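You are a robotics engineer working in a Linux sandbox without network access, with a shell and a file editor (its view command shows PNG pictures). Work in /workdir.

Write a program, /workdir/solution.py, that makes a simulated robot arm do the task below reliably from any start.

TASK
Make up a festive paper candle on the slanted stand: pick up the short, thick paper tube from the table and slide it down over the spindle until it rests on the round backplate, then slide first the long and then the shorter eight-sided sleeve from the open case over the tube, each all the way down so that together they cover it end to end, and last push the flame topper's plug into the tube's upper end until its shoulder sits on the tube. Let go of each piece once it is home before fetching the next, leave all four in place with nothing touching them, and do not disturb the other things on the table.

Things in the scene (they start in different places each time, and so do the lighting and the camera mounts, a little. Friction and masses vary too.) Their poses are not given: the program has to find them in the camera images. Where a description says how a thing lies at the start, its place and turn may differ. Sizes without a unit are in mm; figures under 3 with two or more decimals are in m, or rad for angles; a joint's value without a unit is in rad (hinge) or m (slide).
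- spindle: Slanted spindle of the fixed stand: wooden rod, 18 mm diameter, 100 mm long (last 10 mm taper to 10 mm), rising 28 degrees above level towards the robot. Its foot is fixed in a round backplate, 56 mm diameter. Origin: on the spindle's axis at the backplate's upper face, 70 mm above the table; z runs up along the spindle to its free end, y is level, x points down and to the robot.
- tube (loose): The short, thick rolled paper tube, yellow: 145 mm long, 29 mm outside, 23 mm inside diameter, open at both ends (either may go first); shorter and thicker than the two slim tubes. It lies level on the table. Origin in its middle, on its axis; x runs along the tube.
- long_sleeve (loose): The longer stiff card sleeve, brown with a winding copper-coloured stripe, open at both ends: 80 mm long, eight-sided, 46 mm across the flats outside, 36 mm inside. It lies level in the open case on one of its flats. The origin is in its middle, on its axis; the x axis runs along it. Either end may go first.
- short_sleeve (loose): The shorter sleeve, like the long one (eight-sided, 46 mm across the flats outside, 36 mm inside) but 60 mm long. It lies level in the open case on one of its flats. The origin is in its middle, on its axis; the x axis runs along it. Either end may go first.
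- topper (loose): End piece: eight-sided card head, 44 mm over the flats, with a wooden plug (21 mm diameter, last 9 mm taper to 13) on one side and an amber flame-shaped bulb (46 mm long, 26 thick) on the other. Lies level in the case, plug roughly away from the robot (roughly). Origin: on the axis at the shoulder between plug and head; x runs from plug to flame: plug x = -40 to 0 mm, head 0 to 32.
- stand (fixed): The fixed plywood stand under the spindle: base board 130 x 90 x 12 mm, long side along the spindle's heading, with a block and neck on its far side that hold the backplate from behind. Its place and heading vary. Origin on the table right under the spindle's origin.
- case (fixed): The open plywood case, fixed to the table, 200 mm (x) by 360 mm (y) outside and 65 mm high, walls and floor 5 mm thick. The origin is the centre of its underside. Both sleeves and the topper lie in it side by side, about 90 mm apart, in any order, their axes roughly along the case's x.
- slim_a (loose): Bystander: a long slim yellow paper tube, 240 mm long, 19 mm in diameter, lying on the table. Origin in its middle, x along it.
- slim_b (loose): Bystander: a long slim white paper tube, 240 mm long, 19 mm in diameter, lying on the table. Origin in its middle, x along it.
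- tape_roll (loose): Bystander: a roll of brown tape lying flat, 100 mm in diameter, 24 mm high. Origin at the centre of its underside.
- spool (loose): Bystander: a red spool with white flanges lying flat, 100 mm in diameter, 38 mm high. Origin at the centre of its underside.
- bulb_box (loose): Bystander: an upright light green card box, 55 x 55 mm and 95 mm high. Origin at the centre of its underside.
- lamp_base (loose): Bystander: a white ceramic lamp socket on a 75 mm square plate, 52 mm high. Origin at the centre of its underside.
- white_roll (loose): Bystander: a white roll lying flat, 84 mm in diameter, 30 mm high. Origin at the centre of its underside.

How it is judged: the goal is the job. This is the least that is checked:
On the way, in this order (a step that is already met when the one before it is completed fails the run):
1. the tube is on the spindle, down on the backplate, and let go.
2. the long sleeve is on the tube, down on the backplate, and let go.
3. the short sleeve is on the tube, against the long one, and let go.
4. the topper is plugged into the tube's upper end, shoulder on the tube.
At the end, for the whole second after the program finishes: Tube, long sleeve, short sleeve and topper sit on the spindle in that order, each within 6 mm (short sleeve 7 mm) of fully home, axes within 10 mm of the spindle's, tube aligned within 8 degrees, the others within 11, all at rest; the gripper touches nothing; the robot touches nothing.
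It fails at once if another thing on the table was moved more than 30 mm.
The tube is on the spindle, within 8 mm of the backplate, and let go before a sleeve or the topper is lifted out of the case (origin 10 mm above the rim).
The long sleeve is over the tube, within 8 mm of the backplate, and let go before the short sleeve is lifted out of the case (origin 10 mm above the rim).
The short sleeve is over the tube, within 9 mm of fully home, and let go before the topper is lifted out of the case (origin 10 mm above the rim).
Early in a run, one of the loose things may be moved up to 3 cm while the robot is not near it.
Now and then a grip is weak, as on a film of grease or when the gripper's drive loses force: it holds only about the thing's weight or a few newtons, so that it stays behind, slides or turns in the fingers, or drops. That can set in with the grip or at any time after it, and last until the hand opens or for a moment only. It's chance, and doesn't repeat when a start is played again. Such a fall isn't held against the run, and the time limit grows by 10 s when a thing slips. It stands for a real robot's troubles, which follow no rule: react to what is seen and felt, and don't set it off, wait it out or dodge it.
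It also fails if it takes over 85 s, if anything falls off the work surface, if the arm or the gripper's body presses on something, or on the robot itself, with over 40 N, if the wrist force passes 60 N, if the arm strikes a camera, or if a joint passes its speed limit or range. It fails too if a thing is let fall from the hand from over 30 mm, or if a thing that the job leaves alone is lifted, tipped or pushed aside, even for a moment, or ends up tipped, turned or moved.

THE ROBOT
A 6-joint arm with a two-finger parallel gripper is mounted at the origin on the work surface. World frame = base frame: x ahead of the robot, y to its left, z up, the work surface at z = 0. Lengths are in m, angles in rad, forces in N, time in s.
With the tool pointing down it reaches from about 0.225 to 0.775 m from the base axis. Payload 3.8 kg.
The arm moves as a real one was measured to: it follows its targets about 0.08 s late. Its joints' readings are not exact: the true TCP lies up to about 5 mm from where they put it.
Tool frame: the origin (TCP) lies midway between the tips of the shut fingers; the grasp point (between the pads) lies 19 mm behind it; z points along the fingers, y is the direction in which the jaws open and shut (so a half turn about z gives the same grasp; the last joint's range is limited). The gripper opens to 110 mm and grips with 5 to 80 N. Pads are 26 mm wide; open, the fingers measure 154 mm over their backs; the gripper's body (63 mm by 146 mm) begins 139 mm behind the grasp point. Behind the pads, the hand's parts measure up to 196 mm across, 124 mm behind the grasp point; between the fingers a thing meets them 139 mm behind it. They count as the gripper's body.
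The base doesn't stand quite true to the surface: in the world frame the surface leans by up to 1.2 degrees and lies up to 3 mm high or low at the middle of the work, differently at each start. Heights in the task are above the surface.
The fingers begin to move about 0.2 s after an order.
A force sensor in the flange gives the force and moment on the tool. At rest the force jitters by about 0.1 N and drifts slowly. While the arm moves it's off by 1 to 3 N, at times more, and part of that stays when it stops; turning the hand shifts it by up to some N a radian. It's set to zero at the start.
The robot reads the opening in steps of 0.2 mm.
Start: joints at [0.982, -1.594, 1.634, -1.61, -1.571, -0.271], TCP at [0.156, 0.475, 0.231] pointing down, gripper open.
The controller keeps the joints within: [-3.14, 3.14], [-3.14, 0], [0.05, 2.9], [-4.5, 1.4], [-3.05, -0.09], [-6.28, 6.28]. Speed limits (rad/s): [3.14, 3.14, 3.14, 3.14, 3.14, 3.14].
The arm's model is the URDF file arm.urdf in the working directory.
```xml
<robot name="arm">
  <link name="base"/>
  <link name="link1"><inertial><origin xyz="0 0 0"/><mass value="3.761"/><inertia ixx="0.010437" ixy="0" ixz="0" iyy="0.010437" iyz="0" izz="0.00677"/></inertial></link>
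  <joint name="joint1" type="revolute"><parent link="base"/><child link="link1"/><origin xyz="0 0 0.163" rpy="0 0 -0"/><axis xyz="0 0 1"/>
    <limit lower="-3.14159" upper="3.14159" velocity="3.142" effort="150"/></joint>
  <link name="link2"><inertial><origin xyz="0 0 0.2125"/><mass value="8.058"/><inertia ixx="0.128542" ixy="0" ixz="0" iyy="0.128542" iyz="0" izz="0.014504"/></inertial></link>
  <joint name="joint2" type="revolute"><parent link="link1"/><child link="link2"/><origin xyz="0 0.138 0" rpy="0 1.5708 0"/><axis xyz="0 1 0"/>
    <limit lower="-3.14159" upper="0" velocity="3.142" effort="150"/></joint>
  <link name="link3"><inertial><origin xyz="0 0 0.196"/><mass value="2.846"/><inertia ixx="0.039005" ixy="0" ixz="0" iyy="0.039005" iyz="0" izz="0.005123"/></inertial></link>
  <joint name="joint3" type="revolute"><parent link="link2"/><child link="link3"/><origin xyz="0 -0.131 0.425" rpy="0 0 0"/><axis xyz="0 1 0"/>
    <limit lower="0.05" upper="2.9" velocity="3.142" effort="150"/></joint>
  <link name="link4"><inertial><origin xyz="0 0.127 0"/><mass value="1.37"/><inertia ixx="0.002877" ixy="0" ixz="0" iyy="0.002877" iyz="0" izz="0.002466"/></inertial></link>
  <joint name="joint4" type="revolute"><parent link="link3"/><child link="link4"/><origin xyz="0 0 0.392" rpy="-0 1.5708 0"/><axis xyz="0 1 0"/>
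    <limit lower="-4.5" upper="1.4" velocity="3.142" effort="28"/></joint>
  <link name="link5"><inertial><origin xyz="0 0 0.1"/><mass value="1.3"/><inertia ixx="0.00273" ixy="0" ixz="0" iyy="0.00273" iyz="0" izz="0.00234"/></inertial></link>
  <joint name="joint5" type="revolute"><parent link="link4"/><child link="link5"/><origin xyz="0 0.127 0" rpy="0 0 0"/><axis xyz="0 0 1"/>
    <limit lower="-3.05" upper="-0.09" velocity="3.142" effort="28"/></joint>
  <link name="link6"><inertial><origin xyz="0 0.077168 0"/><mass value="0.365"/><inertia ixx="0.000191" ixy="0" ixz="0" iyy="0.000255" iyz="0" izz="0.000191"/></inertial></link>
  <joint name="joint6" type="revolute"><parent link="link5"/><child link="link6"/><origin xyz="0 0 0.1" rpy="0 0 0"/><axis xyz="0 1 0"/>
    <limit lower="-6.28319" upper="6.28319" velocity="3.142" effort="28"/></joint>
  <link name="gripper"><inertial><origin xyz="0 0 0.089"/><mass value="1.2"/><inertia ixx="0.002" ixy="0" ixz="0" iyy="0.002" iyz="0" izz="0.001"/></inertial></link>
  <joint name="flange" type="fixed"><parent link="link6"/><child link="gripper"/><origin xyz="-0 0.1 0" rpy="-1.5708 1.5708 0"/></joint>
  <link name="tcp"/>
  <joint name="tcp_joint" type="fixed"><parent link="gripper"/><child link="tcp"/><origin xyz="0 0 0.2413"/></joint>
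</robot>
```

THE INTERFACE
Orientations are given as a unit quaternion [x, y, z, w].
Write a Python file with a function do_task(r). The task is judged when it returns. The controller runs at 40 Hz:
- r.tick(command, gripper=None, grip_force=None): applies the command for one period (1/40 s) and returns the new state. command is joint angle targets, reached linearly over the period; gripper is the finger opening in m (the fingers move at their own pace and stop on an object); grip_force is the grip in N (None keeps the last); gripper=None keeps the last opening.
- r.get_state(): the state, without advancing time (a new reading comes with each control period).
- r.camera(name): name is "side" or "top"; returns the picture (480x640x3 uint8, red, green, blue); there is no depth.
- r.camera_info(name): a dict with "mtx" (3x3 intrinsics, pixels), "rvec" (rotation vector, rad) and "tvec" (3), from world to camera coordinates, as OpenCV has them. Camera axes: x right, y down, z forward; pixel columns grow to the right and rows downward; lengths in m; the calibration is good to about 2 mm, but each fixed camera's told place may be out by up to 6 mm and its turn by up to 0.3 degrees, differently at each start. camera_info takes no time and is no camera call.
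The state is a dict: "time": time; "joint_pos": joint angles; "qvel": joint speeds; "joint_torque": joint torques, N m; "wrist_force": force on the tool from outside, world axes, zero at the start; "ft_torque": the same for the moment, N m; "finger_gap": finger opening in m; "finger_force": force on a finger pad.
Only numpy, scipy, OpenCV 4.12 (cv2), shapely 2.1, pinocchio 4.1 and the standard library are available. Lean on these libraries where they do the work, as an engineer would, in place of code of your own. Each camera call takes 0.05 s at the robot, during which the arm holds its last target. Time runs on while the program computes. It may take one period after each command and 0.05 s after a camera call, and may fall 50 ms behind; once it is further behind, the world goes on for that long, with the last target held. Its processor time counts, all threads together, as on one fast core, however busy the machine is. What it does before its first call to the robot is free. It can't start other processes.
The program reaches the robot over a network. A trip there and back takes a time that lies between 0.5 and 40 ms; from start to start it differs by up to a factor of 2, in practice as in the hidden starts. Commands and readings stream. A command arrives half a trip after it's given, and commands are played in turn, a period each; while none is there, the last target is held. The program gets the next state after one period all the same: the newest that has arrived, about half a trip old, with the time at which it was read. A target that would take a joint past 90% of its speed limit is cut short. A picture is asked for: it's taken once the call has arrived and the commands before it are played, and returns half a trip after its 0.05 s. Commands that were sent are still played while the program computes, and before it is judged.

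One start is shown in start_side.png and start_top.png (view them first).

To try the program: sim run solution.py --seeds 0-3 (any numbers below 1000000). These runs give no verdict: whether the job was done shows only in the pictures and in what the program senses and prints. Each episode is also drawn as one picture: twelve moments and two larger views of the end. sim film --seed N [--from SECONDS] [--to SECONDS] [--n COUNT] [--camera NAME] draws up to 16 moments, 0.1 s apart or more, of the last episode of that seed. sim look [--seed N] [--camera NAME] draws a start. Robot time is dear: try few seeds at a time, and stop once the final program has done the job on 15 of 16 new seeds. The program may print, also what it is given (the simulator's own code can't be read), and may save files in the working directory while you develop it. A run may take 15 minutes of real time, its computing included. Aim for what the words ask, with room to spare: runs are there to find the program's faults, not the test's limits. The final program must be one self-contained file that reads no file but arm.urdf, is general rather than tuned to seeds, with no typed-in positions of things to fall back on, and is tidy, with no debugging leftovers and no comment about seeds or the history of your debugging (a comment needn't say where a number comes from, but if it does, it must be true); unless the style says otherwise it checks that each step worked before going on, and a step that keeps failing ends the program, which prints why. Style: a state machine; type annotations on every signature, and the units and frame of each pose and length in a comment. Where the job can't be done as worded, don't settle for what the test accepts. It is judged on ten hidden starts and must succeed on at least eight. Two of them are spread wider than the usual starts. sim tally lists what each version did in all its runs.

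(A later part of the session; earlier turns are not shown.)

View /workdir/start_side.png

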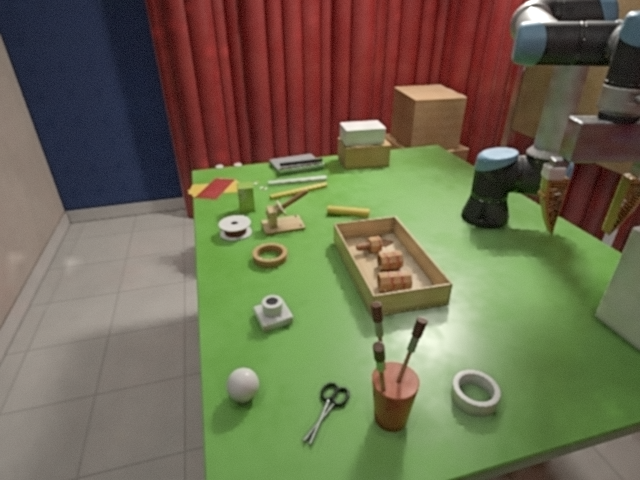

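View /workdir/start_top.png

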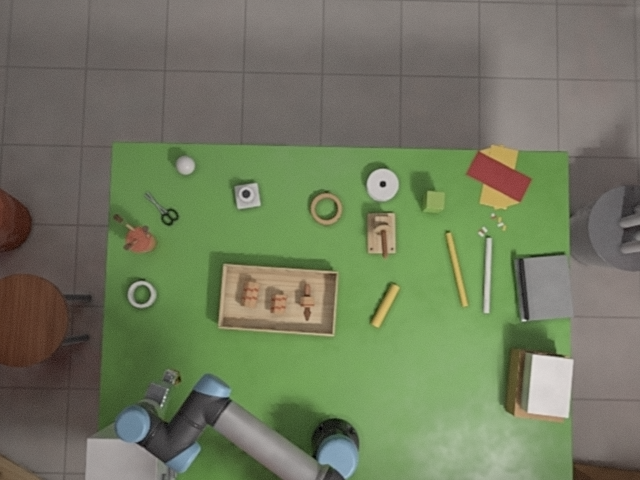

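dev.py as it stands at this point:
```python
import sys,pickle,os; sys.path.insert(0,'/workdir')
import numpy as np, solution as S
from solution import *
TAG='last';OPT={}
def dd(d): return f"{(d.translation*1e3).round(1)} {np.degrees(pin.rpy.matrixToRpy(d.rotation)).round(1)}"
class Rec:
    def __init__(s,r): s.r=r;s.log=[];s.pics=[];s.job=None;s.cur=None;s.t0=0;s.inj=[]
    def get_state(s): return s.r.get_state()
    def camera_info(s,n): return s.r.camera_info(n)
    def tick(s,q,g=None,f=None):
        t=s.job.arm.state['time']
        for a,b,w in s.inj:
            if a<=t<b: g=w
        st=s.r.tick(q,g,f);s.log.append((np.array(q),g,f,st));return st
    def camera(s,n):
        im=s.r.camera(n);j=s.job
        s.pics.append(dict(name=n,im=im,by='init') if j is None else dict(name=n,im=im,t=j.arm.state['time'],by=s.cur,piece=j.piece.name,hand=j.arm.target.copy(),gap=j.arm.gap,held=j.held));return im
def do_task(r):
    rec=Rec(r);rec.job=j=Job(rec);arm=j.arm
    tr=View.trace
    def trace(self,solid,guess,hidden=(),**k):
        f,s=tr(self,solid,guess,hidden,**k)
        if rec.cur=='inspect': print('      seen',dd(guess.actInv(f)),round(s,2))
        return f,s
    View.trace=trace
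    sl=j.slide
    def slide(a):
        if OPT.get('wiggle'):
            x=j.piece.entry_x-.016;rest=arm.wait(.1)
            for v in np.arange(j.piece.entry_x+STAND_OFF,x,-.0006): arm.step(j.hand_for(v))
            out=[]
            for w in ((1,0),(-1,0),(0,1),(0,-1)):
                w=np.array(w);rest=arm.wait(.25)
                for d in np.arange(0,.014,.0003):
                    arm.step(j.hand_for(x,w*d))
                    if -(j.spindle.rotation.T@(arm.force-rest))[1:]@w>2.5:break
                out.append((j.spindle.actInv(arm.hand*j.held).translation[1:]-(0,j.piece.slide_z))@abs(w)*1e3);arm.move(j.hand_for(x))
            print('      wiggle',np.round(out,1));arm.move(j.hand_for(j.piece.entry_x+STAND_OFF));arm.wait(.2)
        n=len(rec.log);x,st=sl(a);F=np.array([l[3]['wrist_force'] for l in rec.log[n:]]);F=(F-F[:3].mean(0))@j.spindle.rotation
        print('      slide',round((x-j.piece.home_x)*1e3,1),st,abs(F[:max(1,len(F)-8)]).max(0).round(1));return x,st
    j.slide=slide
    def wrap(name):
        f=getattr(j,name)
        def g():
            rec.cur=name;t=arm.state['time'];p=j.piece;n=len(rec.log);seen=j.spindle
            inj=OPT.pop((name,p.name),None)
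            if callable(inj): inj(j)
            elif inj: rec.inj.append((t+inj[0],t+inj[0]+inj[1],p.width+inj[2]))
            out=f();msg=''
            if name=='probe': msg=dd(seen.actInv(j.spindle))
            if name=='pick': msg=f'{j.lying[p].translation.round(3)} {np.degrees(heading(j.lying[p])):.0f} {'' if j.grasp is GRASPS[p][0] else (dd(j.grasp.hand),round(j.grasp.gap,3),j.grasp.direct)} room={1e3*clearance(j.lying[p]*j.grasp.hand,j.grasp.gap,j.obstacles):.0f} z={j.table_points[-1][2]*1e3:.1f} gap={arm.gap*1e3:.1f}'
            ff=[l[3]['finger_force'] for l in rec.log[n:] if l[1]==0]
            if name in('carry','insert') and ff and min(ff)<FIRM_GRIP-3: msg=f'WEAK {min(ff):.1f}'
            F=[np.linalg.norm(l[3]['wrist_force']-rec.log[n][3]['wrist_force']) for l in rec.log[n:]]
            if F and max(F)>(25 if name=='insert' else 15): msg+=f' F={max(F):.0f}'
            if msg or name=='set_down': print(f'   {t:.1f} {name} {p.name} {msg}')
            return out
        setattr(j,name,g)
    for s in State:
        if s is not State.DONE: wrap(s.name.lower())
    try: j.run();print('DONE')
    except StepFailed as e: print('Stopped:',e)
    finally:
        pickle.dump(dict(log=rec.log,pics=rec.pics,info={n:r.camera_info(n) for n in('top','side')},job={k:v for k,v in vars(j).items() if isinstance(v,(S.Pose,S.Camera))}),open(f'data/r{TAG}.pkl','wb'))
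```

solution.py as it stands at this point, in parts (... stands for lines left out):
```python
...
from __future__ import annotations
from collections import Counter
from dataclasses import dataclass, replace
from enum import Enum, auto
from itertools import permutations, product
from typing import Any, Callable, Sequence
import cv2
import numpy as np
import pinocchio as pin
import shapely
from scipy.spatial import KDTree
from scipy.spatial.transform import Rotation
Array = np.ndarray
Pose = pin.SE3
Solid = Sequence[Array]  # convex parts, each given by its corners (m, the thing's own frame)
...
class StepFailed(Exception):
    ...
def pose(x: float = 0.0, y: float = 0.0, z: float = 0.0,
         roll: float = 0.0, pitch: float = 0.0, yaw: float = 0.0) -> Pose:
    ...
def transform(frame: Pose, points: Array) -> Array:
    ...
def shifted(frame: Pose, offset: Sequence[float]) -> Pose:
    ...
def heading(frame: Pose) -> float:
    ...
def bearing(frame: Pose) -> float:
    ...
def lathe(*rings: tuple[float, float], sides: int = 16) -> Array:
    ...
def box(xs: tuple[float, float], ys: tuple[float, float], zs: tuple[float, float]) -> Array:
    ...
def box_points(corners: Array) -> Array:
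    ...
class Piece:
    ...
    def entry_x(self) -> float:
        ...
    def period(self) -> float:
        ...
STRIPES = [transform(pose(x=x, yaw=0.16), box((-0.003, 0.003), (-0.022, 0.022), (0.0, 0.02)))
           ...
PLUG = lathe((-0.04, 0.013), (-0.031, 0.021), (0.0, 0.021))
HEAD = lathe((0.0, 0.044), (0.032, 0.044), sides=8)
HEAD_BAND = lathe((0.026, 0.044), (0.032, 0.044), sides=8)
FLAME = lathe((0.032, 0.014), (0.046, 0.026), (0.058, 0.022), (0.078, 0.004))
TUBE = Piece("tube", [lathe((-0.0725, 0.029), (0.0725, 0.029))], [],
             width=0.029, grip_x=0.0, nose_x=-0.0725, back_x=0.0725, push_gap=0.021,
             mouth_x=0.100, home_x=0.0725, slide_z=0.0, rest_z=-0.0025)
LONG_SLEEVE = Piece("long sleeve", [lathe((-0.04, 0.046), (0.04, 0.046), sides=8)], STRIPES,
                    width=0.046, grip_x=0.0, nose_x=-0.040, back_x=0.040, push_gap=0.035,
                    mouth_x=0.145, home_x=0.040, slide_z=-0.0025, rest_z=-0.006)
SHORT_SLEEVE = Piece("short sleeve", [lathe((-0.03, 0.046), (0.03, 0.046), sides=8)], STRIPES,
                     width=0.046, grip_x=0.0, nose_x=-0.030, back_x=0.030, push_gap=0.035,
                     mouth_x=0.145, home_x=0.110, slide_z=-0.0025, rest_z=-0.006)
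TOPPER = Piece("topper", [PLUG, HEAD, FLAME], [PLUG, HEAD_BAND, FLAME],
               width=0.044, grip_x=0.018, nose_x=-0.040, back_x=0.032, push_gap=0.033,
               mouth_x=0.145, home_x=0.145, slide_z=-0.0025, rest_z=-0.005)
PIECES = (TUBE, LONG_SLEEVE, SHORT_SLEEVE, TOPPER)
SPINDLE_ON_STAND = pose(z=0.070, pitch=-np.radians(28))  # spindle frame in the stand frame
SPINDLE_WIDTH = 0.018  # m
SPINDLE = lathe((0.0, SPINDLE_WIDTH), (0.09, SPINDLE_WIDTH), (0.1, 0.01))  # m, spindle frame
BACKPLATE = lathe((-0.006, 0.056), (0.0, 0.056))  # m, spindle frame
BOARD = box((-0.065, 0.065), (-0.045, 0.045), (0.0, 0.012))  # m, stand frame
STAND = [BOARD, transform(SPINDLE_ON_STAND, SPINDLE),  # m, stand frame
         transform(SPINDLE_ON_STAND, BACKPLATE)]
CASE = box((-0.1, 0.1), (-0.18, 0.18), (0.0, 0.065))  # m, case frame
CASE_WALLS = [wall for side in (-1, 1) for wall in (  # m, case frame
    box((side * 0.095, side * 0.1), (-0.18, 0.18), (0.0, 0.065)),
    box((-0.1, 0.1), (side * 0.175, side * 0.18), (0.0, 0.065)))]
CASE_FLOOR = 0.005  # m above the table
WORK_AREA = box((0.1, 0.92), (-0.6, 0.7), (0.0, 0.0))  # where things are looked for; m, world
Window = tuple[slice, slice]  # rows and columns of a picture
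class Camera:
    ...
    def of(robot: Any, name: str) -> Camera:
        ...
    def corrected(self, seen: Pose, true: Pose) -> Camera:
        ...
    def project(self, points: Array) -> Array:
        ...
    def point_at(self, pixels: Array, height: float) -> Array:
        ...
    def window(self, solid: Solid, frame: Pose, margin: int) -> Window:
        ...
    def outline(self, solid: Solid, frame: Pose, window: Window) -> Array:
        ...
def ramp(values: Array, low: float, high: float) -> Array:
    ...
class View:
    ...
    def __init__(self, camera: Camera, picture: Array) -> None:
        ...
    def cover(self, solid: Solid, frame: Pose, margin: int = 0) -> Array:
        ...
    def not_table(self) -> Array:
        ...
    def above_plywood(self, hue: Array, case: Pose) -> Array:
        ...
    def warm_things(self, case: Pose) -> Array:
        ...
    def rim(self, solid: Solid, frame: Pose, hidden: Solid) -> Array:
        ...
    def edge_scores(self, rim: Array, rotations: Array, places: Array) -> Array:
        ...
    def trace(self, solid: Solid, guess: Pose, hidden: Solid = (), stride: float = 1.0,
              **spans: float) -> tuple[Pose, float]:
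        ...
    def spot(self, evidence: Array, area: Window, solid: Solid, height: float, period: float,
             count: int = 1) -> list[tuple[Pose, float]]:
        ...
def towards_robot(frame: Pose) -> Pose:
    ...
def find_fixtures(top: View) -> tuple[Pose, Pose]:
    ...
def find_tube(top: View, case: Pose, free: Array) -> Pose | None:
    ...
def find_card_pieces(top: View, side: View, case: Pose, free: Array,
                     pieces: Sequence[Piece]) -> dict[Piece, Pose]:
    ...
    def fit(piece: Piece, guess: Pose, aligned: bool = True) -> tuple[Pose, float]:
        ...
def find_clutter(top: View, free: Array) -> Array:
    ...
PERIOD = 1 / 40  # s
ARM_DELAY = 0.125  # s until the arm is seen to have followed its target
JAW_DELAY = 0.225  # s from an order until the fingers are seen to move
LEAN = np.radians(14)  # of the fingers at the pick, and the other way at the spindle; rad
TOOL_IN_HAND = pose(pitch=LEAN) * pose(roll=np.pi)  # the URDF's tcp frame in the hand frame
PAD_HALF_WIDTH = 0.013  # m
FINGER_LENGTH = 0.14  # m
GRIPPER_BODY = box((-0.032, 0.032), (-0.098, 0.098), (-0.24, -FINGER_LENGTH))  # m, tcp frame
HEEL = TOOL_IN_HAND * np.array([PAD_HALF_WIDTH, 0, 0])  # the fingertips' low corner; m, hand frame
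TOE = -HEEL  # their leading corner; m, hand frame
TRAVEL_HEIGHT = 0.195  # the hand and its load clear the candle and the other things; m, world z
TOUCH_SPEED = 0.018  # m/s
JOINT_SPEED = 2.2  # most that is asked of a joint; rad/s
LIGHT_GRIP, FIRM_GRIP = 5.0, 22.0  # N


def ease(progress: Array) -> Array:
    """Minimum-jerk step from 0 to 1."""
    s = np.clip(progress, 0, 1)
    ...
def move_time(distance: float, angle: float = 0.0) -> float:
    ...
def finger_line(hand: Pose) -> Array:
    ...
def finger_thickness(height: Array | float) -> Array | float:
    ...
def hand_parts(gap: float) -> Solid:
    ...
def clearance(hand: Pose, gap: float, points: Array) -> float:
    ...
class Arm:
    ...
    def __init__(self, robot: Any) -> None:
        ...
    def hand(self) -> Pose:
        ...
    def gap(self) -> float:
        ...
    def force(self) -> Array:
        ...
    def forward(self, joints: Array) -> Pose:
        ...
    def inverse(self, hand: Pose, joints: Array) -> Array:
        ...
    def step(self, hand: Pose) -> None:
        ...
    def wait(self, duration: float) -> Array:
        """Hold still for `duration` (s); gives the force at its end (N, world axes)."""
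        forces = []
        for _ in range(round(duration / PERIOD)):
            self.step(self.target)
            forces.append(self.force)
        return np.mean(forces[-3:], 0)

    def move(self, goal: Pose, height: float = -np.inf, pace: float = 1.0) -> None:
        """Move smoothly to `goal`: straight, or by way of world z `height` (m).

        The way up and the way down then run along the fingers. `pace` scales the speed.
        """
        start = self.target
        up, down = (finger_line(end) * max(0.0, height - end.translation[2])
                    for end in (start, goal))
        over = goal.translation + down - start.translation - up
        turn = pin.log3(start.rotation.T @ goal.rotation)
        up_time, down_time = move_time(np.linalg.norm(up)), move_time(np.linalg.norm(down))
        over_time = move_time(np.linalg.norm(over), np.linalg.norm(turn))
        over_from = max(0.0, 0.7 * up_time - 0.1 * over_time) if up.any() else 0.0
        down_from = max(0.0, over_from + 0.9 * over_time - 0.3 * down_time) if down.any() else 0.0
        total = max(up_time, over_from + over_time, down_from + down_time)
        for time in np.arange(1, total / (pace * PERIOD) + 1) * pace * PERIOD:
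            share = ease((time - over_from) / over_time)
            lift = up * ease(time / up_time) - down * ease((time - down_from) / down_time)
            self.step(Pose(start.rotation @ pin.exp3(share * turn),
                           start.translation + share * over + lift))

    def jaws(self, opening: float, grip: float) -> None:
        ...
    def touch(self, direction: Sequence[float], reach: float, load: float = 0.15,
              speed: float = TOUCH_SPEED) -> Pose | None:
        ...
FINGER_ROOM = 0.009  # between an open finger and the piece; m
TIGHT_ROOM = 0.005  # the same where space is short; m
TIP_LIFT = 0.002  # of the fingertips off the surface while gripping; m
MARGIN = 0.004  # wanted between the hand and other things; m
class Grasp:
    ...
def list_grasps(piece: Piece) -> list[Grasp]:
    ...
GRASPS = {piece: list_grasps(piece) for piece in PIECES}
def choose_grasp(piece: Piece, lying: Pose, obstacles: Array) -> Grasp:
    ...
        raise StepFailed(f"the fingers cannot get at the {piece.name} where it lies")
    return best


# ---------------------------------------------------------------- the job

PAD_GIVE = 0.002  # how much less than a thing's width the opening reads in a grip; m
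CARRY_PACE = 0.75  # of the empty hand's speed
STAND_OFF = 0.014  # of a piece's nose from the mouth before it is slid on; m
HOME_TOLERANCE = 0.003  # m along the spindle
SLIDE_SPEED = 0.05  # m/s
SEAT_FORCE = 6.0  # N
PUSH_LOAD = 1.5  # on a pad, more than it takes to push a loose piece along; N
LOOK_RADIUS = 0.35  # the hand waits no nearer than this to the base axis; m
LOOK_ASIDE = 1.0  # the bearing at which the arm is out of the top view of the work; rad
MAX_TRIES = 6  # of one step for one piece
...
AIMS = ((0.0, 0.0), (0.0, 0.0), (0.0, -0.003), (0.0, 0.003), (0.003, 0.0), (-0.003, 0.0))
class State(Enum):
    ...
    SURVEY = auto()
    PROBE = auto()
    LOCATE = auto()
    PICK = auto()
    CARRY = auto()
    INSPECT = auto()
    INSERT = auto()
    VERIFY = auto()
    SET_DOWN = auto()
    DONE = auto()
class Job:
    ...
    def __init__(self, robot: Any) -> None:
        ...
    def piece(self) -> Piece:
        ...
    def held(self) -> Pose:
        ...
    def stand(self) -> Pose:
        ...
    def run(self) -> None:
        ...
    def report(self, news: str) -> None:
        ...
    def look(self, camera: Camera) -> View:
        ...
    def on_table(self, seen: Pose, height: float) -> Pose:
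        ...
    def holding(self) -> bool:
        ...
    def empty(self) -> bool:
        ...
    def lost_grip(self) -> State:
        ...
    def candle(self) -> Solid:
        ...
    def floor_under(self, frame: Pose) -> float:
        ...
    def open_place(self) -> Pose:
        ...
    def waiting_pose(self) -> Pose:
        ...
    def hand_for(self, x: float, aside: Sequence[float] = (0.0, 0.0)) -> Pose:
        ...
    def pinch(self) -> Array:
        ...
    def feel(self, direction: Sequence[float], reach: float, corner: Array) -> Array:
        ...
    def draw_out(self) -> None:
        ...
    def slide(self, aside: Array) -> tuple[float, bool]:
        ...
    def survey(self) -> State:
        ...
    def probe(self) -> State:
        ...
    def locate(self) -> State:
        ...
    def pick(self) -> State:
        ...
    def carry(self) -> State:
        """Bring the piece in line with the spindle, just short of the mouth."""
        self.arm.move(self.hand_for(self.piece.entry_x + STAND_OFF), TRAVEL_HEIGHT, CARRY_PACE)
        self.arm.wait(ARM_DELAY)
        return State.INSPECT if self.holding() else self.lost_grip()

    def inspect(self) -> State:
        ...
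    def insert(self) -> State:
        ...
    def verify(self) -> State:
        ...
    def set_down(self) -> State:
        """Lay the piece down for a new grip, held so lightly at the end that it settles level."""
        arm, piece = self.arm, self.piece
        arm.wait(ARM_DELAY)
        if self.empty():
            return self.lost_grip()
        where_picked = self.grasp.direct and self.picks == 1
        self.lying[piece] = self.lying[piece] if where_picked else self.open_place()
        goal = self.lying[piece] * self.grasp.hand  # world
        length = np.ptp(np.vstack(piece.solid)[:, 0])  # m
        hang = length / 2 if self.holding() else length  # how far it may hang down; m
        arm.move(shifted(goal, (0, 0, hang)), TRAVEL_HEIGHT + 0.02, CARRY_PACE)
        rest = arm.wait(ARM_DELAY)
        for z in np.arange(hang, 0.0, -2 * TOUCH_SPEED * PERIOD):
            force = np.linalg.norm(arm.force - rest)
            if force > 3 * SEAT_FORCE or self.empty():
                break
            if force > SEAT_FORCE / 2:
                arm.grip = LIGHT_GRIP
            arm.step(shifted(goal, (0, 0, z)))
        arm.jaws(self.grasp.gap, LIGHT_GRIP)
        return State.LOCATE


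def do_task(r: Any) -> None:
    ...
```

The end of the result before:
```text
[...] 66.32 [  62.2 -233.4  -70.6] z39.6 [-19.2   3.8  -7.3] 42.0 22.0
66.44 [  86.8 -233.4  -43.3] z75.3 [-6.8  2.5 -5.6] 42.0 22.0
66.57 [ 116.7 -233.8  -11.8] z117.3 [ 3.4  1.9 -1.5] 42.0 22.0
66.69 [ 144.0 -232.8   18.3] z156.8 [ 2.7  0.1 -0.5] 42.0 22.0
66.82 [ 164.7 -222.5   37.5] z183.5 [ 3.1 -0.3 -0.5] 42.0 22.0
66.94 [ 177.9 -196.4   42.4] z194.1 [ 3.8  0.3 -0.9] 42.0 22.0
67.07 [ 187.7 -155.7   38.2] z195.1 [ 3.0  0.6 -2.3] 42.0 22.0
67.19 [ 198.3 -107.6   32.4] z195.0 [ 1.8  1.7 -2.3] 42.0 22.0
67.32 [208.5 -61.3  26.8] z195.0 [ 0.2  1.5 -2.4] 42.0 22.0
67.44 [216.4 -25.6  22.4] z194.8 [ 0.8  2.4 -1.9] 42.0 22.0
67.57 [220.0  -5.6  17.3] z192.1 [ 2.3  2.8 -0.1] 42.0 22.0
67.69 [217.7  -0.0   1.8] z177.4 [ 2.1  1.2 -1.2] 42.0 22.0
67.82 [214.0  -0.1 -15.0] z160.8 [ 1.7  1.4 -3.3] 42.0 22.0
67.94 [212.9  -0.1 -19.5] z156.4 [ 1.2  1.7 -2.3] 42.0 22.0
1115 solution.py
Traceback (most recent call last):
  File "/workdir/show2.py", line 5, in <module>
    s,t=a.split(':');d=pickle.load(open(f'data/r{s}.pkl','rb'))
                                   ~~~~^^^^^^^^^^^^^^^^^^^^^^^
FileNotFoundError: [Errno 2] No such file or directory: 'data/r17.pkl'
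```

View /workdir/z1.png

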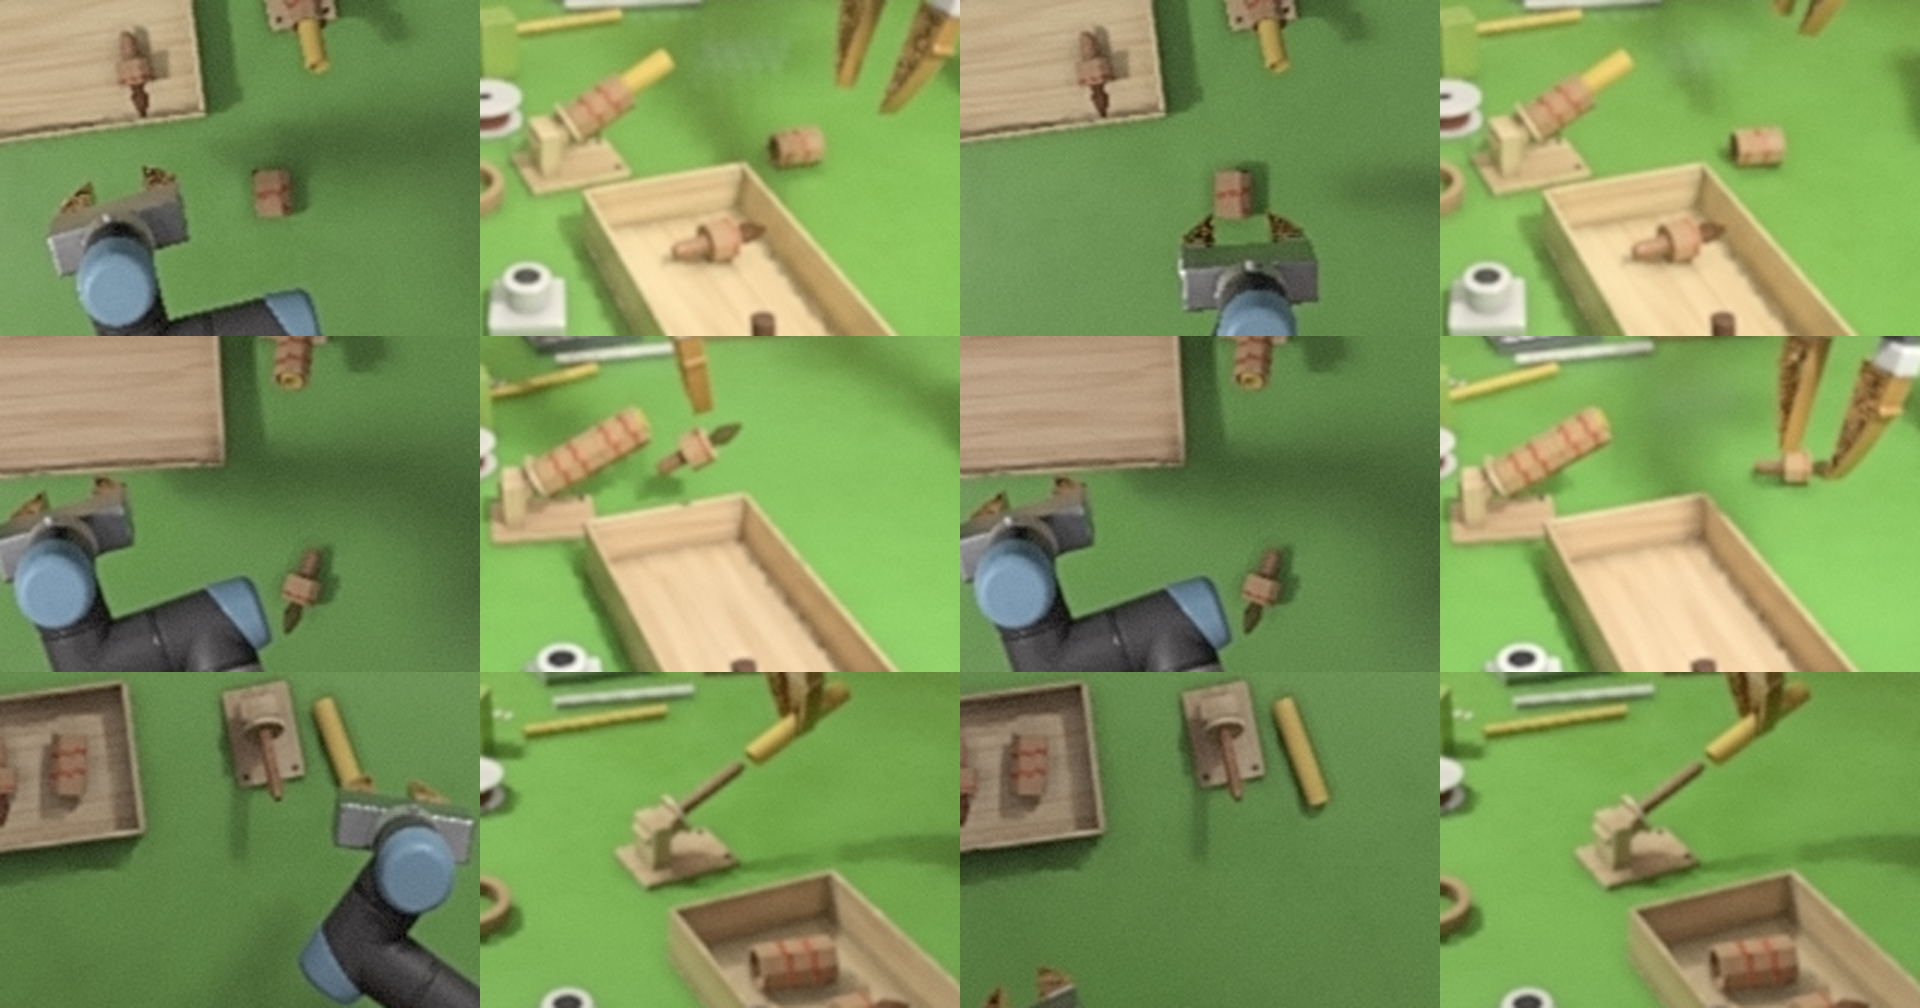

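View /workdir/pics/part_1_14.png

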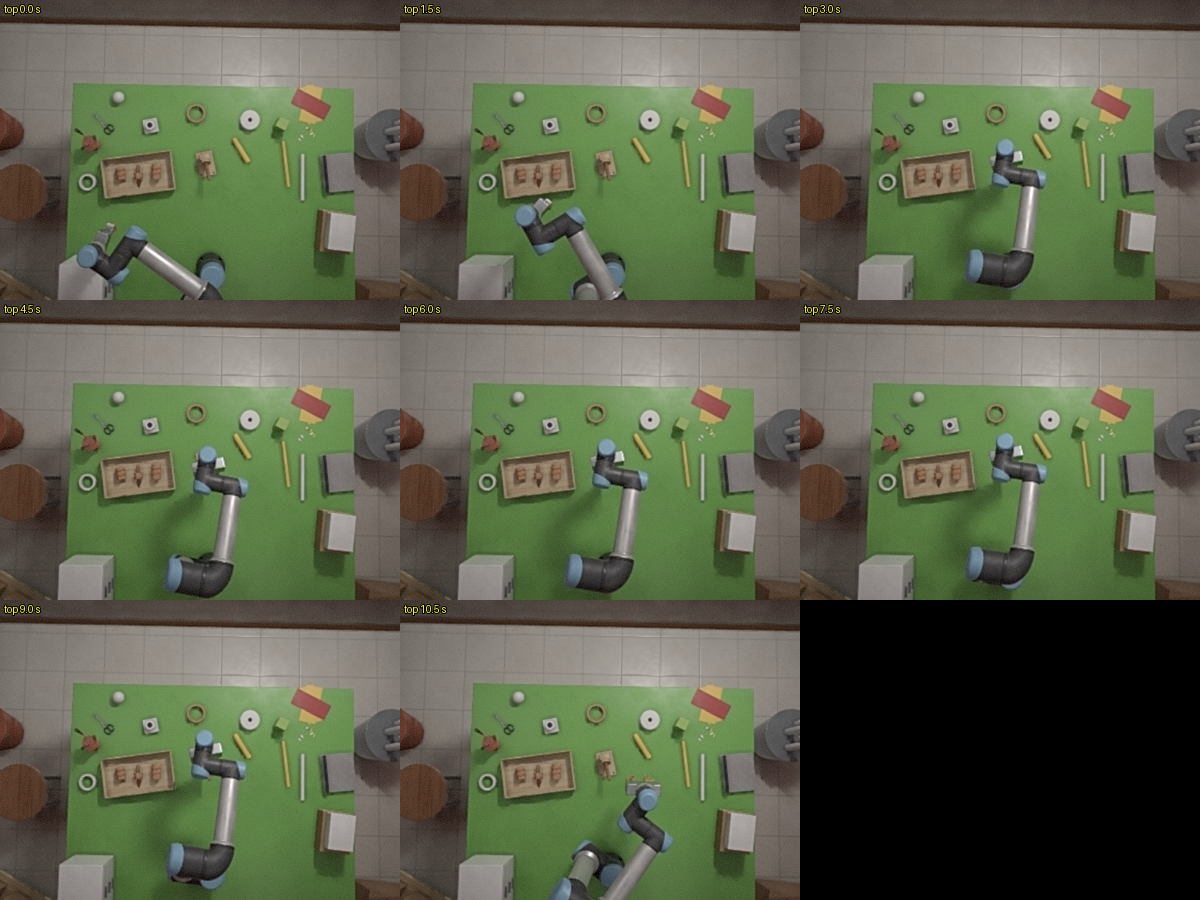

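```bash
cd /workdir; python3 - <<'E'
s=open('solution.py').read()
def rep(a,b):
    global s
    assert a in s,a; s=s.replace(a,b)
rep("height: float = -np.inf, pace: float = 1.0)","height: float = -np.inf, loaded: bool = False)")
rep("""then run along the fingers. `pace` scales the speed.
        \"\"\"
        start = self.target
        up, down = (finger_line(end) * max(0.0, height - end.translation[2])
                    for end in (start, goal))
""","""then run along the fingers. A `loaded` hand goes more
        gently, and plumb, so that its piece does not catch on a wall beside it.
        \"\"\"
        start, pace = self.target, LOADED_PACE if loaded else 1.0
        up, down = ((np.array([0.0, 0.0, 1.0]) if loaded else finger_line(end))  # m, world
                    * max(0.0, height - end.translation[2]) for end in (start, goal))
""")
rep("CARRY_PACE = 0.75  # of the empty hand's speed\n","")
rep("JOINT_SPEED = 2.2","LOADED_PACE = 0.75  # share of the empty hand's speed\nJOINT_SPEED = 2.2")
rep(", CARRY_PACE)",", loaded=True)");rep("pace=0.5","loaded=True")
open('solution.py','w').write(s)
E
sed -i 's/def trace(self,solid,guess,hidden=(),\*\*k)/def trace(self,solid,guess,*a,**k)/; s/tr(self,solid,guess,hidden,\*\*k)/tr(self,solid,guess,*a,**k)/' dev.py
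sed -n '1,/^class Job/p' solution.py | sed -n '1,50p;330,720p'
cat > fin.sh <<'E'
for s in "$@"; do sim run solution.py --seeds $s 2>&1| grep -v '^1 run\|printed:' | sed 's/(forces smoothed.*limit)//' > out_$s.txt & done; wait
for s in "$@"; do cat out_$s.txt; rm out_$s.txt; done
E
bash fin.sh 1000 1001 1002 1003
```

```text
"""Make up a paper candle on a slanted spindle: tube, long sleeve, short sleeve, topper.

The cameras are too coarse and too loosely calibrated for the fits, so they only find things.
The fingers then measure the spindle by touch, which also ties both cameras to the arm, and
touch the surface under each piece, which fixes how it sits in the hand. `Job` is the state
machine.

Units are m, rad, s and N. Frames:
  world    the robot's base, as its joint readings have it.
  stand    on the table under the spindle's foot; x level towards the robot, z up.
  spindle  on the spindle's axis at the backplate; x up along the spindle, y level.
  piece    the task's origin for that piece; x along its axis, z up when it lies.
  hand     at the TCP; y along the jaws' travel, x along a held piece's axis, z up from it.
"""
from __future__ import annotations

from collections import Counter
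from dataclasses import dataclass, replace
from enum import Enum, auto
from itertools import permutations, product
from typing import Any, Callable, Sequence

import cv2
import numpy as np
import pinocchio as pin
import shapely
from scipy.spatial import KDTree
from scipy.spatial.transform import Rotation

Array = np.ndarray
Pose = pin.SE3
Solid = Sequence[Array]  # convex parts, each given by its corners (m, the thing's own frame)

cv2.setNumThreads(1)


class StepFailed(Exception):
    """A step cannot be completed; the message says why."""


# ---------------------------------------------------------------- geometry

def pose(x: float = 0.0, y: float = 0.0, z: float = 0.0,
         roll: float = 0.0, pitch: float = 0.0, yaw: float = 0.0) -> Pose:
    """A pose from a place (m) and roll, pitch and yaw (rad) in its parent frame."""
    return Pose(pin.rpy.rpyToMatrix(roll, pitch, yaw), np.array([x, y, z], float))


def transform(frame: Pose, points: Array) -> Array:
    """Points (n x 3, m) given in `frame`, expressed in its parent frame."""
        return found


def towards_robot(frame: Pose) -> Pose:
    """`frame` (world), turned half round if its x axis points away from the robot's base."""
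    away = frame.rotation[:2, 0] @ frame.translation[:2] > 0
    return frame * pose(yaw=np.pi) if away else frame


def find_fixtures(top: View) -> tuple[Pose, Pose]:
    """Poses (world) of the case and the stand."""
    area = top.camera.window([WORK_AREA], pose(), 0)
    case, _ = top.spot(top.not_table(), area, [CASE], 0.0, np.pi)[0]
    case, case_score = top.trace([CASE], case, x=0.008, y=0.008, yaw=0.1)
    things = top.warm_things(case)
    stand, stand_score = max(
        (top.trace(STAND, towards_robot(guess), x=0.008, y=0.006, yaw=0.1)
         for guess, _ in top.spot(things, area, [BOARD], 0.0, np.pi, 3)), key=lambda fit: fit[1])
    if min(case_score, stand_score) < 0.3:
        raise StepFailed("the case or the stand is not to be seen")
    return case, stand


def find_tube(top: View, case: Pose, free: Array) -> Pose | None:
    """Pose (world) of the tube, if it lies on the pixels `free`; the case is at `case` (world)."""
    yellow = top.not_table() * ramp(top.above_plywood(top.yellow, case), 0.08, 0.2)
    area = top.camera.window([WORK_AREA], pose(), 0)
    height = case.translation[2] + TUBE.width / 2  # m, world z
    beyond_ends = [lathe((end * 0.085, 0.012), (end * 0.105, 0.012))  # m, piece frame
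                   for end in (-1, 1)]
    fits = []
    for guess, strength in top.spot(yellow * free, area, TUBE.solid, height, TUBE.period, 5):
        frame, score = top.trace(TUBE.solid, guess, x=0.006, y=0.004, yaw=0.1)
        beyond = top.cover(beyond_ends, frame)
        runs_on = (beyond * yellow).sum() / beyond.sum()  # half or more on the slim yellow tube
        fits.append((frame, score + strength - 1.5 * runs_on))
    frame, score = max(fits, key=lambda fit: fit[1])
    return frame if score > 1.0 else None


def find_card_pieces(top: View, side: View, case: Pose, free: Array,
                     pieces: Sequence[Piece]) -> dict[Piece, Pose]:
    """Poses (world) of the topper and of the sleeves among `pieces`, as far as they are seen.

    They are looked for on the pixels `free` of `top`; the case is at `case` (world).
    """
    left, upper, width, depth = cv2.boundingRect((free > 0).astype(np.uint8))
    area = slice(upper, upper + depth), slice(left, left + width)
    copper = ramp(top.above_plywood(top.red - 0.45 * top.yellow, case), 0.0, 0.2)
    brown = top.warm_things(case)
    height = case.translation[2] + CASE_FLOOR + LONG_SLEEVE.width / 2  # m, world z

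    def fit(piece: Piece, guess: Pose, aligned: bool = True) -> tuple[Pose, float]:
        """Pose (world) near `guess` (world), and the sum of both views' edge scores."""
        if aligned:
            frame, score = top.trace(piece.solid, guess, x=0.01, y=0.004, yaw=0.2)
        else:
            frame, score = top.trace(piece.solid, guess, stride=1.5,
                                     x=0.015, y=0.012, yaw=np.pi / 2)
        return frame, score + side.trace(piece.solid, frame, x=0.006, z=0.006)[1]

    found = {}
    spots = top.spot(copper * free, area, TOPPER.marks, height, TOPPER.period, len(pieces))
    spots += top.spot(brown * free, area, TOPPER.solid, height, np.pi)
    toppers = [fit(TOPPER, guess * way) for guess, strength in spots if strength > 0.2
               for way in (pose(), pose(x=0.036, yaw=np.pi))]
    frame, score = max(toppers, key=lambda result: result[1], default=(pose(), 0.0))
    if score > 0.62:
        found[TOPPER] = frame
        free = free * (1 - top.cover(TOPPER.solid, frame, 2))

    # On the green a sleeve shows by its shape, on plywood by its stripes. Once it has rolled,
    # only one stripe may show, which does not give its heading.
    sleeves = [piece for piece in pieces if piece.marks is STRIPES]
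    if not sleeves:
        return found
    guesses = [(guess, False) for guess, strength
               in top.spot(brown * free, area, SHORT_SLEEVE.solid, height, np.pi) if strength > 0.5]
    for guess, _ in guesses:
        free = free * (1 - top.cover(LONG_SLEEVE.solid, guess, 2))
    spots = top.spot(copper * free, area, STRIPES, height, np.pi, len(sleeves))
    guesses += [(guess, strength > 0.8) for guess, strength in spots if strength > 0.3]
    fits = [{piece: fit(piece, *guess) for piece in sleeves} for guess in guesses]
    scores = [max(score for _, score in each.values()) for each in fits]
    fits = [fits[i] for i in np.argsort(scores)[-len(sleeves):] if scores[i] > 0.45]
    names = max(permutations(sleeves, len(fits)),
                key=lambda order: sum(each[piece][1] for each, piece in zip(fits, order)))
    return found | {piece: each[piece][0] for each, piece in zip(fits, names)}


def find_clutter(top: View, free: Array) -> Array:
    """Points (m, world) in whatever stands on the table on the pixels `free`."""
    contrast = cv2.morphologyEx(cv2.medianBlur(top.red, 3), cv2.MORPH_TOPHAT, np.ones((41, 41)))
    peak = cv2.dilate(contrast, np.ones((9, 9)))
    things = (contrast > np.maximum(0.1, peak / 2)) & (free > 0.9)
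    green_box = cv2.morphologyEx((things & (peak < 0.25)).astype(np.uint8), cv2.MORPH_OPEN,
                                 np.ones((7, 7)))
    return np.vstack([top.camera.point_at(np.argwhere(mask)[:, ::-1], 0.01) + (0, 0, rise)
                      for mask, rise in ((things, 0.01), (green_box, 0.085))])


# ---------------------------------------------------------------- arm

PERIOD = 1 / 40  # s
ARM_DELAY = 0.125  # s until the arm is seen to have followed its target
JAW_DELAY = 0.225  # s from an order until the fingers are seen to move
LEAN = np.radians(14)  # of the fingers at the pick, and the other way at the spindle; rad
TOOL_IN_HAND = pose(pitch=LEAN) * pose(roll=np.pi)  # the URDF's tcp frame in the hand frame
PAD_HALF_WIDTH = 0.013  # m
FINGER_LENGTH = 0.14  # m
GRIPPER_BODY = box((-0.032, 0.032), (-0.098, 0.098), (-0.24, -FINGER_LENGTH))  # m, tcp frame
HEEL = TOOL_IN_HAND * np.array([PAD_HALF_WIDTH, 0, 0])  # the fingertips' low corner; m, hand frame
TOE = -HEEL  # their leading corner; m, hand frame
TRAVEL_HEIGHT = 0.195  # the hand and its load clear the candle and the other things; m, world z
TOUCH_SPEED = 0.018  # m/s
LOADED_PACE = 0.75  # share of the empty hand's speed
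JOINT_SPEED = 2.2  # most that is asked of a joint; rad/s
LIGHT_GRIP, FIRM_GRIP = 5.0, 22.0  # N


def ease(progress: Array) -> Array:
    """Minimum-jerk step from 0 to 1."""
    s = np.clip(progress, 0, 1)
    return s ** 3 * (10 - 15 * s + 6 * s * s)


def move_time(distance: float, angle: float = 0.0) -> float:
    """Time (s) allowed for a smooth move over `distance` (m) and `angle` (rad)."""
    return max(0.15, 1.7 * np.sqrt(abs(distance)), 0.9 * np.sqrt(angle))


def finger_line(hand: Pose) -> Array:
    """The way (m, world) back along the fingers of a hand at `hand` (world) per metre of rise."""
    along = (hand * TOOL_IN_HAND).rotation[:, 2]
    return along / along[2]


def finger_thickness(height: Array | float) -> Array | float:
    """A wedge-shaped finger's thickness (m) at `height` (m) behind its tip."""
    return 0.005 + 0.28 * height


def hand_parts(gap: float) -> Solid:
    """The gripper's body and its two fingers (m, hand frame), `gap` (m) apart."""
    fingers = [np.array([(x, side * (gap / 2 + y), -height)
                         for x in (-PAD_HALF_WIDTH, PAD_HALF_WIDTH)
                         for height in (0.0, FINGER_LENGTH)
                         for y in (0.0, finger_thickness(height))]) for side in (-1, 1)]
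    return [transform(TOOL_IN_HAND, part) for part in (*fingers, GRIPPER_BODY)]


def clearance(hand: Pose, gap: float, points: Array) -> float:
    """How far (m) `points` (m, world) stay from a hand coming down to `hand` (world).

    Its fingers are `gap` (m) apart, and the space between them counts as part of it.
    """
    x, y, z = transform((hand * TOOL_IN_HAND).inverse(), points).T
    fingers = np.max([abs(x) - PAD_HALF_WIDTH, abs(y) - gap / 2 - finger_thickness(-z), z], 0)
    body = (np.stack([abs(x), abs(y), z], 1) - GRIPPER_BODY.max(0)).max(1)
    return float(np.minimum(fingers, body).min(initial=1.0))


class Arm:
    """Moves and senses the hand. All poses are the hand frame in the world."""

    def __init__(self, robot: Any) -> None:
        self.model = pin.buildModelFromUrdf("arm.urdf")
        self.data = self.model.createData()
        self.tcp = self.model.getFrameId("tcp")
        self.robot = robot
        self.state = robot.get_state()
        self.joints = np.array(self.state["joint_pos"])  # the last command; rad
        self.target = self.forward(self.joints)
        self.opening = self.gap  # ordered; m
        self.grip = LIGHT_GRIP  # ordered; N

    @property
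    def hand(self) -> Pose:
        """Where the joints' readings put the hand."""
        return self.forward(np.asarray(self.state["joint_pos"]))

    @property
    def gap(self) -> float:
        """The fingers' opening (m)."""
        return self.state["finger_gap"]

    @property
    def force(self) -> Array:
        """The force on the tool (N, world axes), the sensor's drift included."""
        return np.array(self.state["wrist_force"])

    def forward(self, joints: Array) -> Pose:
        """The hand's pose for these joint angles (rad)."""
        pin.framesForwardKinematics(self.model, self.data, joints)
        return self.data.oMf[self.tcp] * TOOL_IN_HAND.inverse()

    def inverse(self, hand: Pose, joints: Array) -> Array:
        """The joint angles (rad) near `joints` that put the hand at `hand`."""
        tool = hand * TOOL_IN_HAND
        for _ in range(30):
            error = pin.log6((self.forward(joints) * TOOL_IN_HAND).actInv(tool)).vector
            if np.linalg.norm(error) < 1e-6:
                return joints
            jacobian = pin.computeFrameJacobian(self.model, self.data, joints, self.tcp, pin.LOCAL)
            change = np.linalg.solve(jacobian.T @ jacobian + 1e-6 * np.eye(6), jacobian.T @ error)
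            joints = np.clip(joints + change, self.model.lowerPositionLimit + 0.03,
                             self.model.upperPositionLimit - 0.03)
        raise StepFailed(f"the arm cannot reach {hand.translation.round(3)}")

    def step(self, hand: Pose) -> None:
        """Head for `hand` for one control period, or more if a joint would be too fast."""
        joints = self.inverse(hand, self.joints)
        ticks = int(np.abs(joints - self.joints).max() / (JOINT_SPEED * PERIOD)) + 1
        for command in np.linspace(self.joints, joints, ticks + 1)[1:]:
            self.state = self.robot.tick(command, self.opening, self.grip)
        self.joints, self.target = joints, hand

    def wait(self, duration: float) -> Array:
        """Hold still for `duration` (s); gives the force at its end (N, world axes)."""
        forces = []
        for _ in range(round(duration / PERIOD)):
            self.step(self.target)
            forces.append(self.force)
        return np.mean(forces[-3:], 0)

    def move(self, goal: Pose, height: float = -np.inf, loaded: bool = False) -> None:
        """Move smoothly to `goal`: straight, or by way of world z `height` (m).

        The way up and the way down then run along the fingers. A `loaded` hand goes more
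        gently, and plumb, so that its piece does not catch on a wall beside it.
        """
        start, pace = self.target, LOADED_PACE if loaded else 1.0
        up, down = ((np.array([0.0, 0.0, 1.0]) if loaded else finger_line(end))  # m, world
                    * max(0.0, height - end.translation[2]) for end in (start, goal))
        over = goal.translation + down - start.translation - up
        turn = pin.log3(start.rotation.T @ goal.rotation)
        up_time, down_time = move_time(np.linalg.norm(up)), move_time(np.linalg.norm(down))
        over_time = move_time(np.linalg.norm(over), np.linalg.norm(turn))
        over_from = max(0.0, 0.7 * up_time - 0.1 * over_time) if up.any() else 0.0
        down_from = max(0.0, over_from + 0.9 * over_time - 0.3 * down_time) if down.any() else 0.0
        total = max(up_time, over_from + over_time, down_from + down_time)
        for time in np.arange(1, total / (pace * PERIOD) + 1) * pace * PERIOD:
            share = ease((time - over_from) / over_time)
            lift = up * ease(time / up_time) - down * ease((time - down_from) / down_time)
            self.step(Pose(start.rotation @ pin.exp3(share * turn),
                           start.translation + share * over + lift))

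    def jaws(self, opening: float, grip: float) -> None:
        """Order an opening (m) and a grip (N), and wait until the fingers stop."""
        self.opening, self.grip = opening, grip
        self.wait(JAW_DELAY)
        gaps = [self.gap]
        while len(gaps) < 4 or (abs(gaps[-1] - gaps[-3]) > 0.0005 and len(gaps) < 40):
            self.step(self.target)
            gaps.append(self.gap)

    def touch(self, direction: Sequence[float], reach: float, load: float = 0.15,
              speed: float = TOUCH_SPEED) -> Pose | None:
        """Move the empty hand along `direction` (hand frame) until a pad feels `load` (N).

        Goes up to `reach` (m) at `speed` (m/s). Gives the pose at which the load began to
        rise, and heads back there; None if nothing was met.
        """
        start, way = self.target, self.target.rotation @ np.array(direction, float)
        rest = self.force
        for distance in np.arange(speed * PERIOD, reach + speed * ARM_DELAY, speed * PERIOD):
            self.step(shifted(start, way * min(distance, reach)))
            if self.state["finger_force"] > load or (rest - self.force) @ way > 8.0:
                break
        else:
            return None
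        met, depths, loads = self.hand, [], []
        for _ in range(3):
            depths.append((self.hand.translation - met.translation) @ way)
            loads.append(self.state["finger_force"])
            self.step(shifted(start, way * ((met.translation - start.translation) @ way)))
        softness = (depths[-1] - depths[0]) / max(loads[-1] - loads[0], 0.1)  # m/N
        return shifted(met, -way * loads[0] * np.clip(softness, 0.0, 0.001))


# ---------------------------------------------------------------- grasps

FINGER_ROOM = 0.009  # between an open finger and the piece; m
TIGHT_ROOM = 0.005  # the same where space is short; m
TIP_LIFT = 0.002  # of the fingertips off the surface while gripping; m
MARGIN = 0.004  # wanted between the hand and other things; m


@dataclass(frozen=True)
class Grasp:
    """A way to grip a piece that lies level."""
    hand: Pose    # piece frame
    width: float  # of the piece between the pads; m
    gap: float    # the opening on the way down; m
    direct: bool  # whether the piece can be slid on so, or must first be laid down in the open


def list_grasps(piece: Piece) -> list[Grasp]:
    """The grasps of a piece, the plainest first."""
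    holds = [(piece.grip_x, 0.0, piece.width)]  # x (m, piece frame), turn (rad), width (m)
    if piece is TOPPER:
        holds.append((-0.02, 0.0, 0.021))
    else:
        holds += [(side * 0.45 * piece.back_x, 0.0, piece.width) for side in (1, -1)]
    if piece.marks is STRIPES:
        holds.append((0.0, np.pi / 2, 2 * piece.back_x))
    ranked = []
    for (x, turn, width), room, pitch, roll in product(
            holds, (FINGER_ROOM, TIGHT_ROOM), (0.0, -0.25, 0.3, -0.5, -0.8),
            (0.0, 0.2, -0.2, 0.35, -0.35)):
        gap, tilt = width + 2 * room, pose(x=x, yaw=turn) * pose(roll=roll) * pose(pitch=pitch)
        lowest = transform(tilt, np.vstack(hand_parts(gap)))[:, 2].min()
        depth = piece.width / 2 - TIP_LIFT + lowest  # of the TCP below the piece's axis; m
        direct = width == piece.width and not pitch and not roll
        cost = (5 * (not direct) + abs(pitch) + 3 * abs(roll) + 15 * abs(x - piece.grip_x)
                + 0.3 * (room < FINGER_ROOM))
        if depth > 0.003:
            hand = shifted(tilt, -depth * finger_line(tilt))
            ranked.append((cost, Grasp(hand, width, gap, direct)))
    return [grasp for _, grasp in sorted(ranked, key=lambda entry: entry[0])]


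GRASPS = {piece: list_grasps(piece) for piece in PIECES}


def choose_grasp(piece: Piece, lying: Pose, obstacles: Array) -> Grasp:
    """The plainest grasp of a piece at `lying` (world) that clears `obstacles` (m, world)."""
    near = obstacles[np.linalg.norm(obstacles - lying.translation, axis=1) < 0.2]
    near = near[np.linalg.norm((near - lying.translation)[:, :2], axis=1) < 0.08 + near[:, 2]]
    best, most = None, -MARGIN
    for grasp in GRASPS[piece]:
        hand = lying * grasp.hand
        wrist = hand * TOOL_IN_HAND * np.array([0.0, 0.0, -0.34])  # m, world
        if not 0.25 < np.hypot(*wrist[:2]) < 0.8:
            continue
        room = clearance(hand, grasp.gap, near)
        if room > MARGIN:
            return grasp
        if room > most + 0.001:
            best, most = grasp, room
    if best is None:
        raise StepFailed(f"the fingers cannot get at the {piece.name} where it lies")
    return best


# ---------------------------------------------------------------- the job

PAD_GIVE = 0.002  # how much less than a thing's width the opening reads in a grip; m
STAND_OFF = 0.014  # of a piece's nose from the mouth before it is slid on; m
HOME_TOLERANCE = 0.003  # m along the spindle
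SLIDE_SPEED = 0.05  # m/s
SEAT_FORCE = 6.0  # N
PUSH_LOAD = 1.5  # on a pad, more than it takes to push a loose piece along; N
LOOK_RADIUS = 0.35  # the hand waits no nearer than this to the base axis; m
LOOK_ASIDE = 1.0  # the bearing at which the arm is out of the top view of the work; rad
MAX_TRIES = 6  # of one step for one piece
# Where to aim (y, z; m, spindle frame) after so many stops at the mouth. The first stop is
# put down to a slip, which a new grip cures.
AIMS = ((0.0, 0.0), (0.0, 0.0), (0.0, -0.003), (0.0, 0.003), (0.003, 0.0), (-0.003, 0.0))


class State(Enum):
    """The steps of the job."""
    SURVEY = auto()
    PROBE = auto()
    LOCATE = auto()
    PICK = auto()
    CARRY = auto()
    INSPECT = auto()
    INSERT = auto()
    VERIFY = auto()
    SET_DOWN = auto()
    DONE = auto()


class Job:
seed 1000: ran (68.04 s, 2.52 s of it while the program computed)
  peaks : {'wrist_N': 13.26, 'joint_speed': 0.62}
     21.6 s  tube: felt -0.7 mm from home
     35.1 s  long sleeve: felt -0.8 mm from home
     41.4 s  short sleeve: slipped out of the fingers
     55.4 s  short sleeve: felt -1.2 mm from home
     66.2 s  topper: felt -0.9 mm from home
    The candle is made.
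seed 1000 drawn, picture: /workdir/pics/film_43_1000.png
seed 1001: ran (60.19 s, 1.35 s of it while the program computed)
  peaks : {'wrist_N': 13.06, 'joint_speed': 0.66}
     20.8 s  tube: felt -1.3 mm from home
     34.9 s  long sleeve: felt -1.1 mm from home
     47.1 s  short sleeve: felt -1.2 mm from home
     58.3 s  topper: felt -1.0 mm from home
    The candle is made.
seed 1001 drawn, picture: /workdir/pics/film_40_1001.png
seed 1002: ran (80.3 s, 1.81 s of it while the program computed)
  peaks : {'wrist_N': 20.84, 'joint_speed': 0.62}
     14.7 s  tube: slipped out of the fingers
     28.7 s  tube: felt -1.1 mm from home
     42.3 s  long sleeve: felt -0.9 mm from home
     49.9 s  short sleeve: stopped 66 mm short of home
     67.6 s  short sleeve: felt -0.9 mm from home
     78.4 s  topper: felt -0.4 mm from home
    The candle is made.
seed 1002 drawn, picture: /workdir/pics/film_42_1002.png
seed 1003: ran (59.43 s, 1.62 s of it while the program computed)
  peaks : {'wrist_N': 15.73, 'joint_speed': 0.59}
     21.3 s  tube: felt -0.6 mm from home
     34.5 s  long sleeve: felt -0.4 mm from home
     46.5 s  short sleeve: felt -0.7 mm from home
     57.6 s  topper: felt -0.2 mm from home
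    The candle is made.
seed 1003 drawn, picture: /workdir/pics/film_41_1003.png
```

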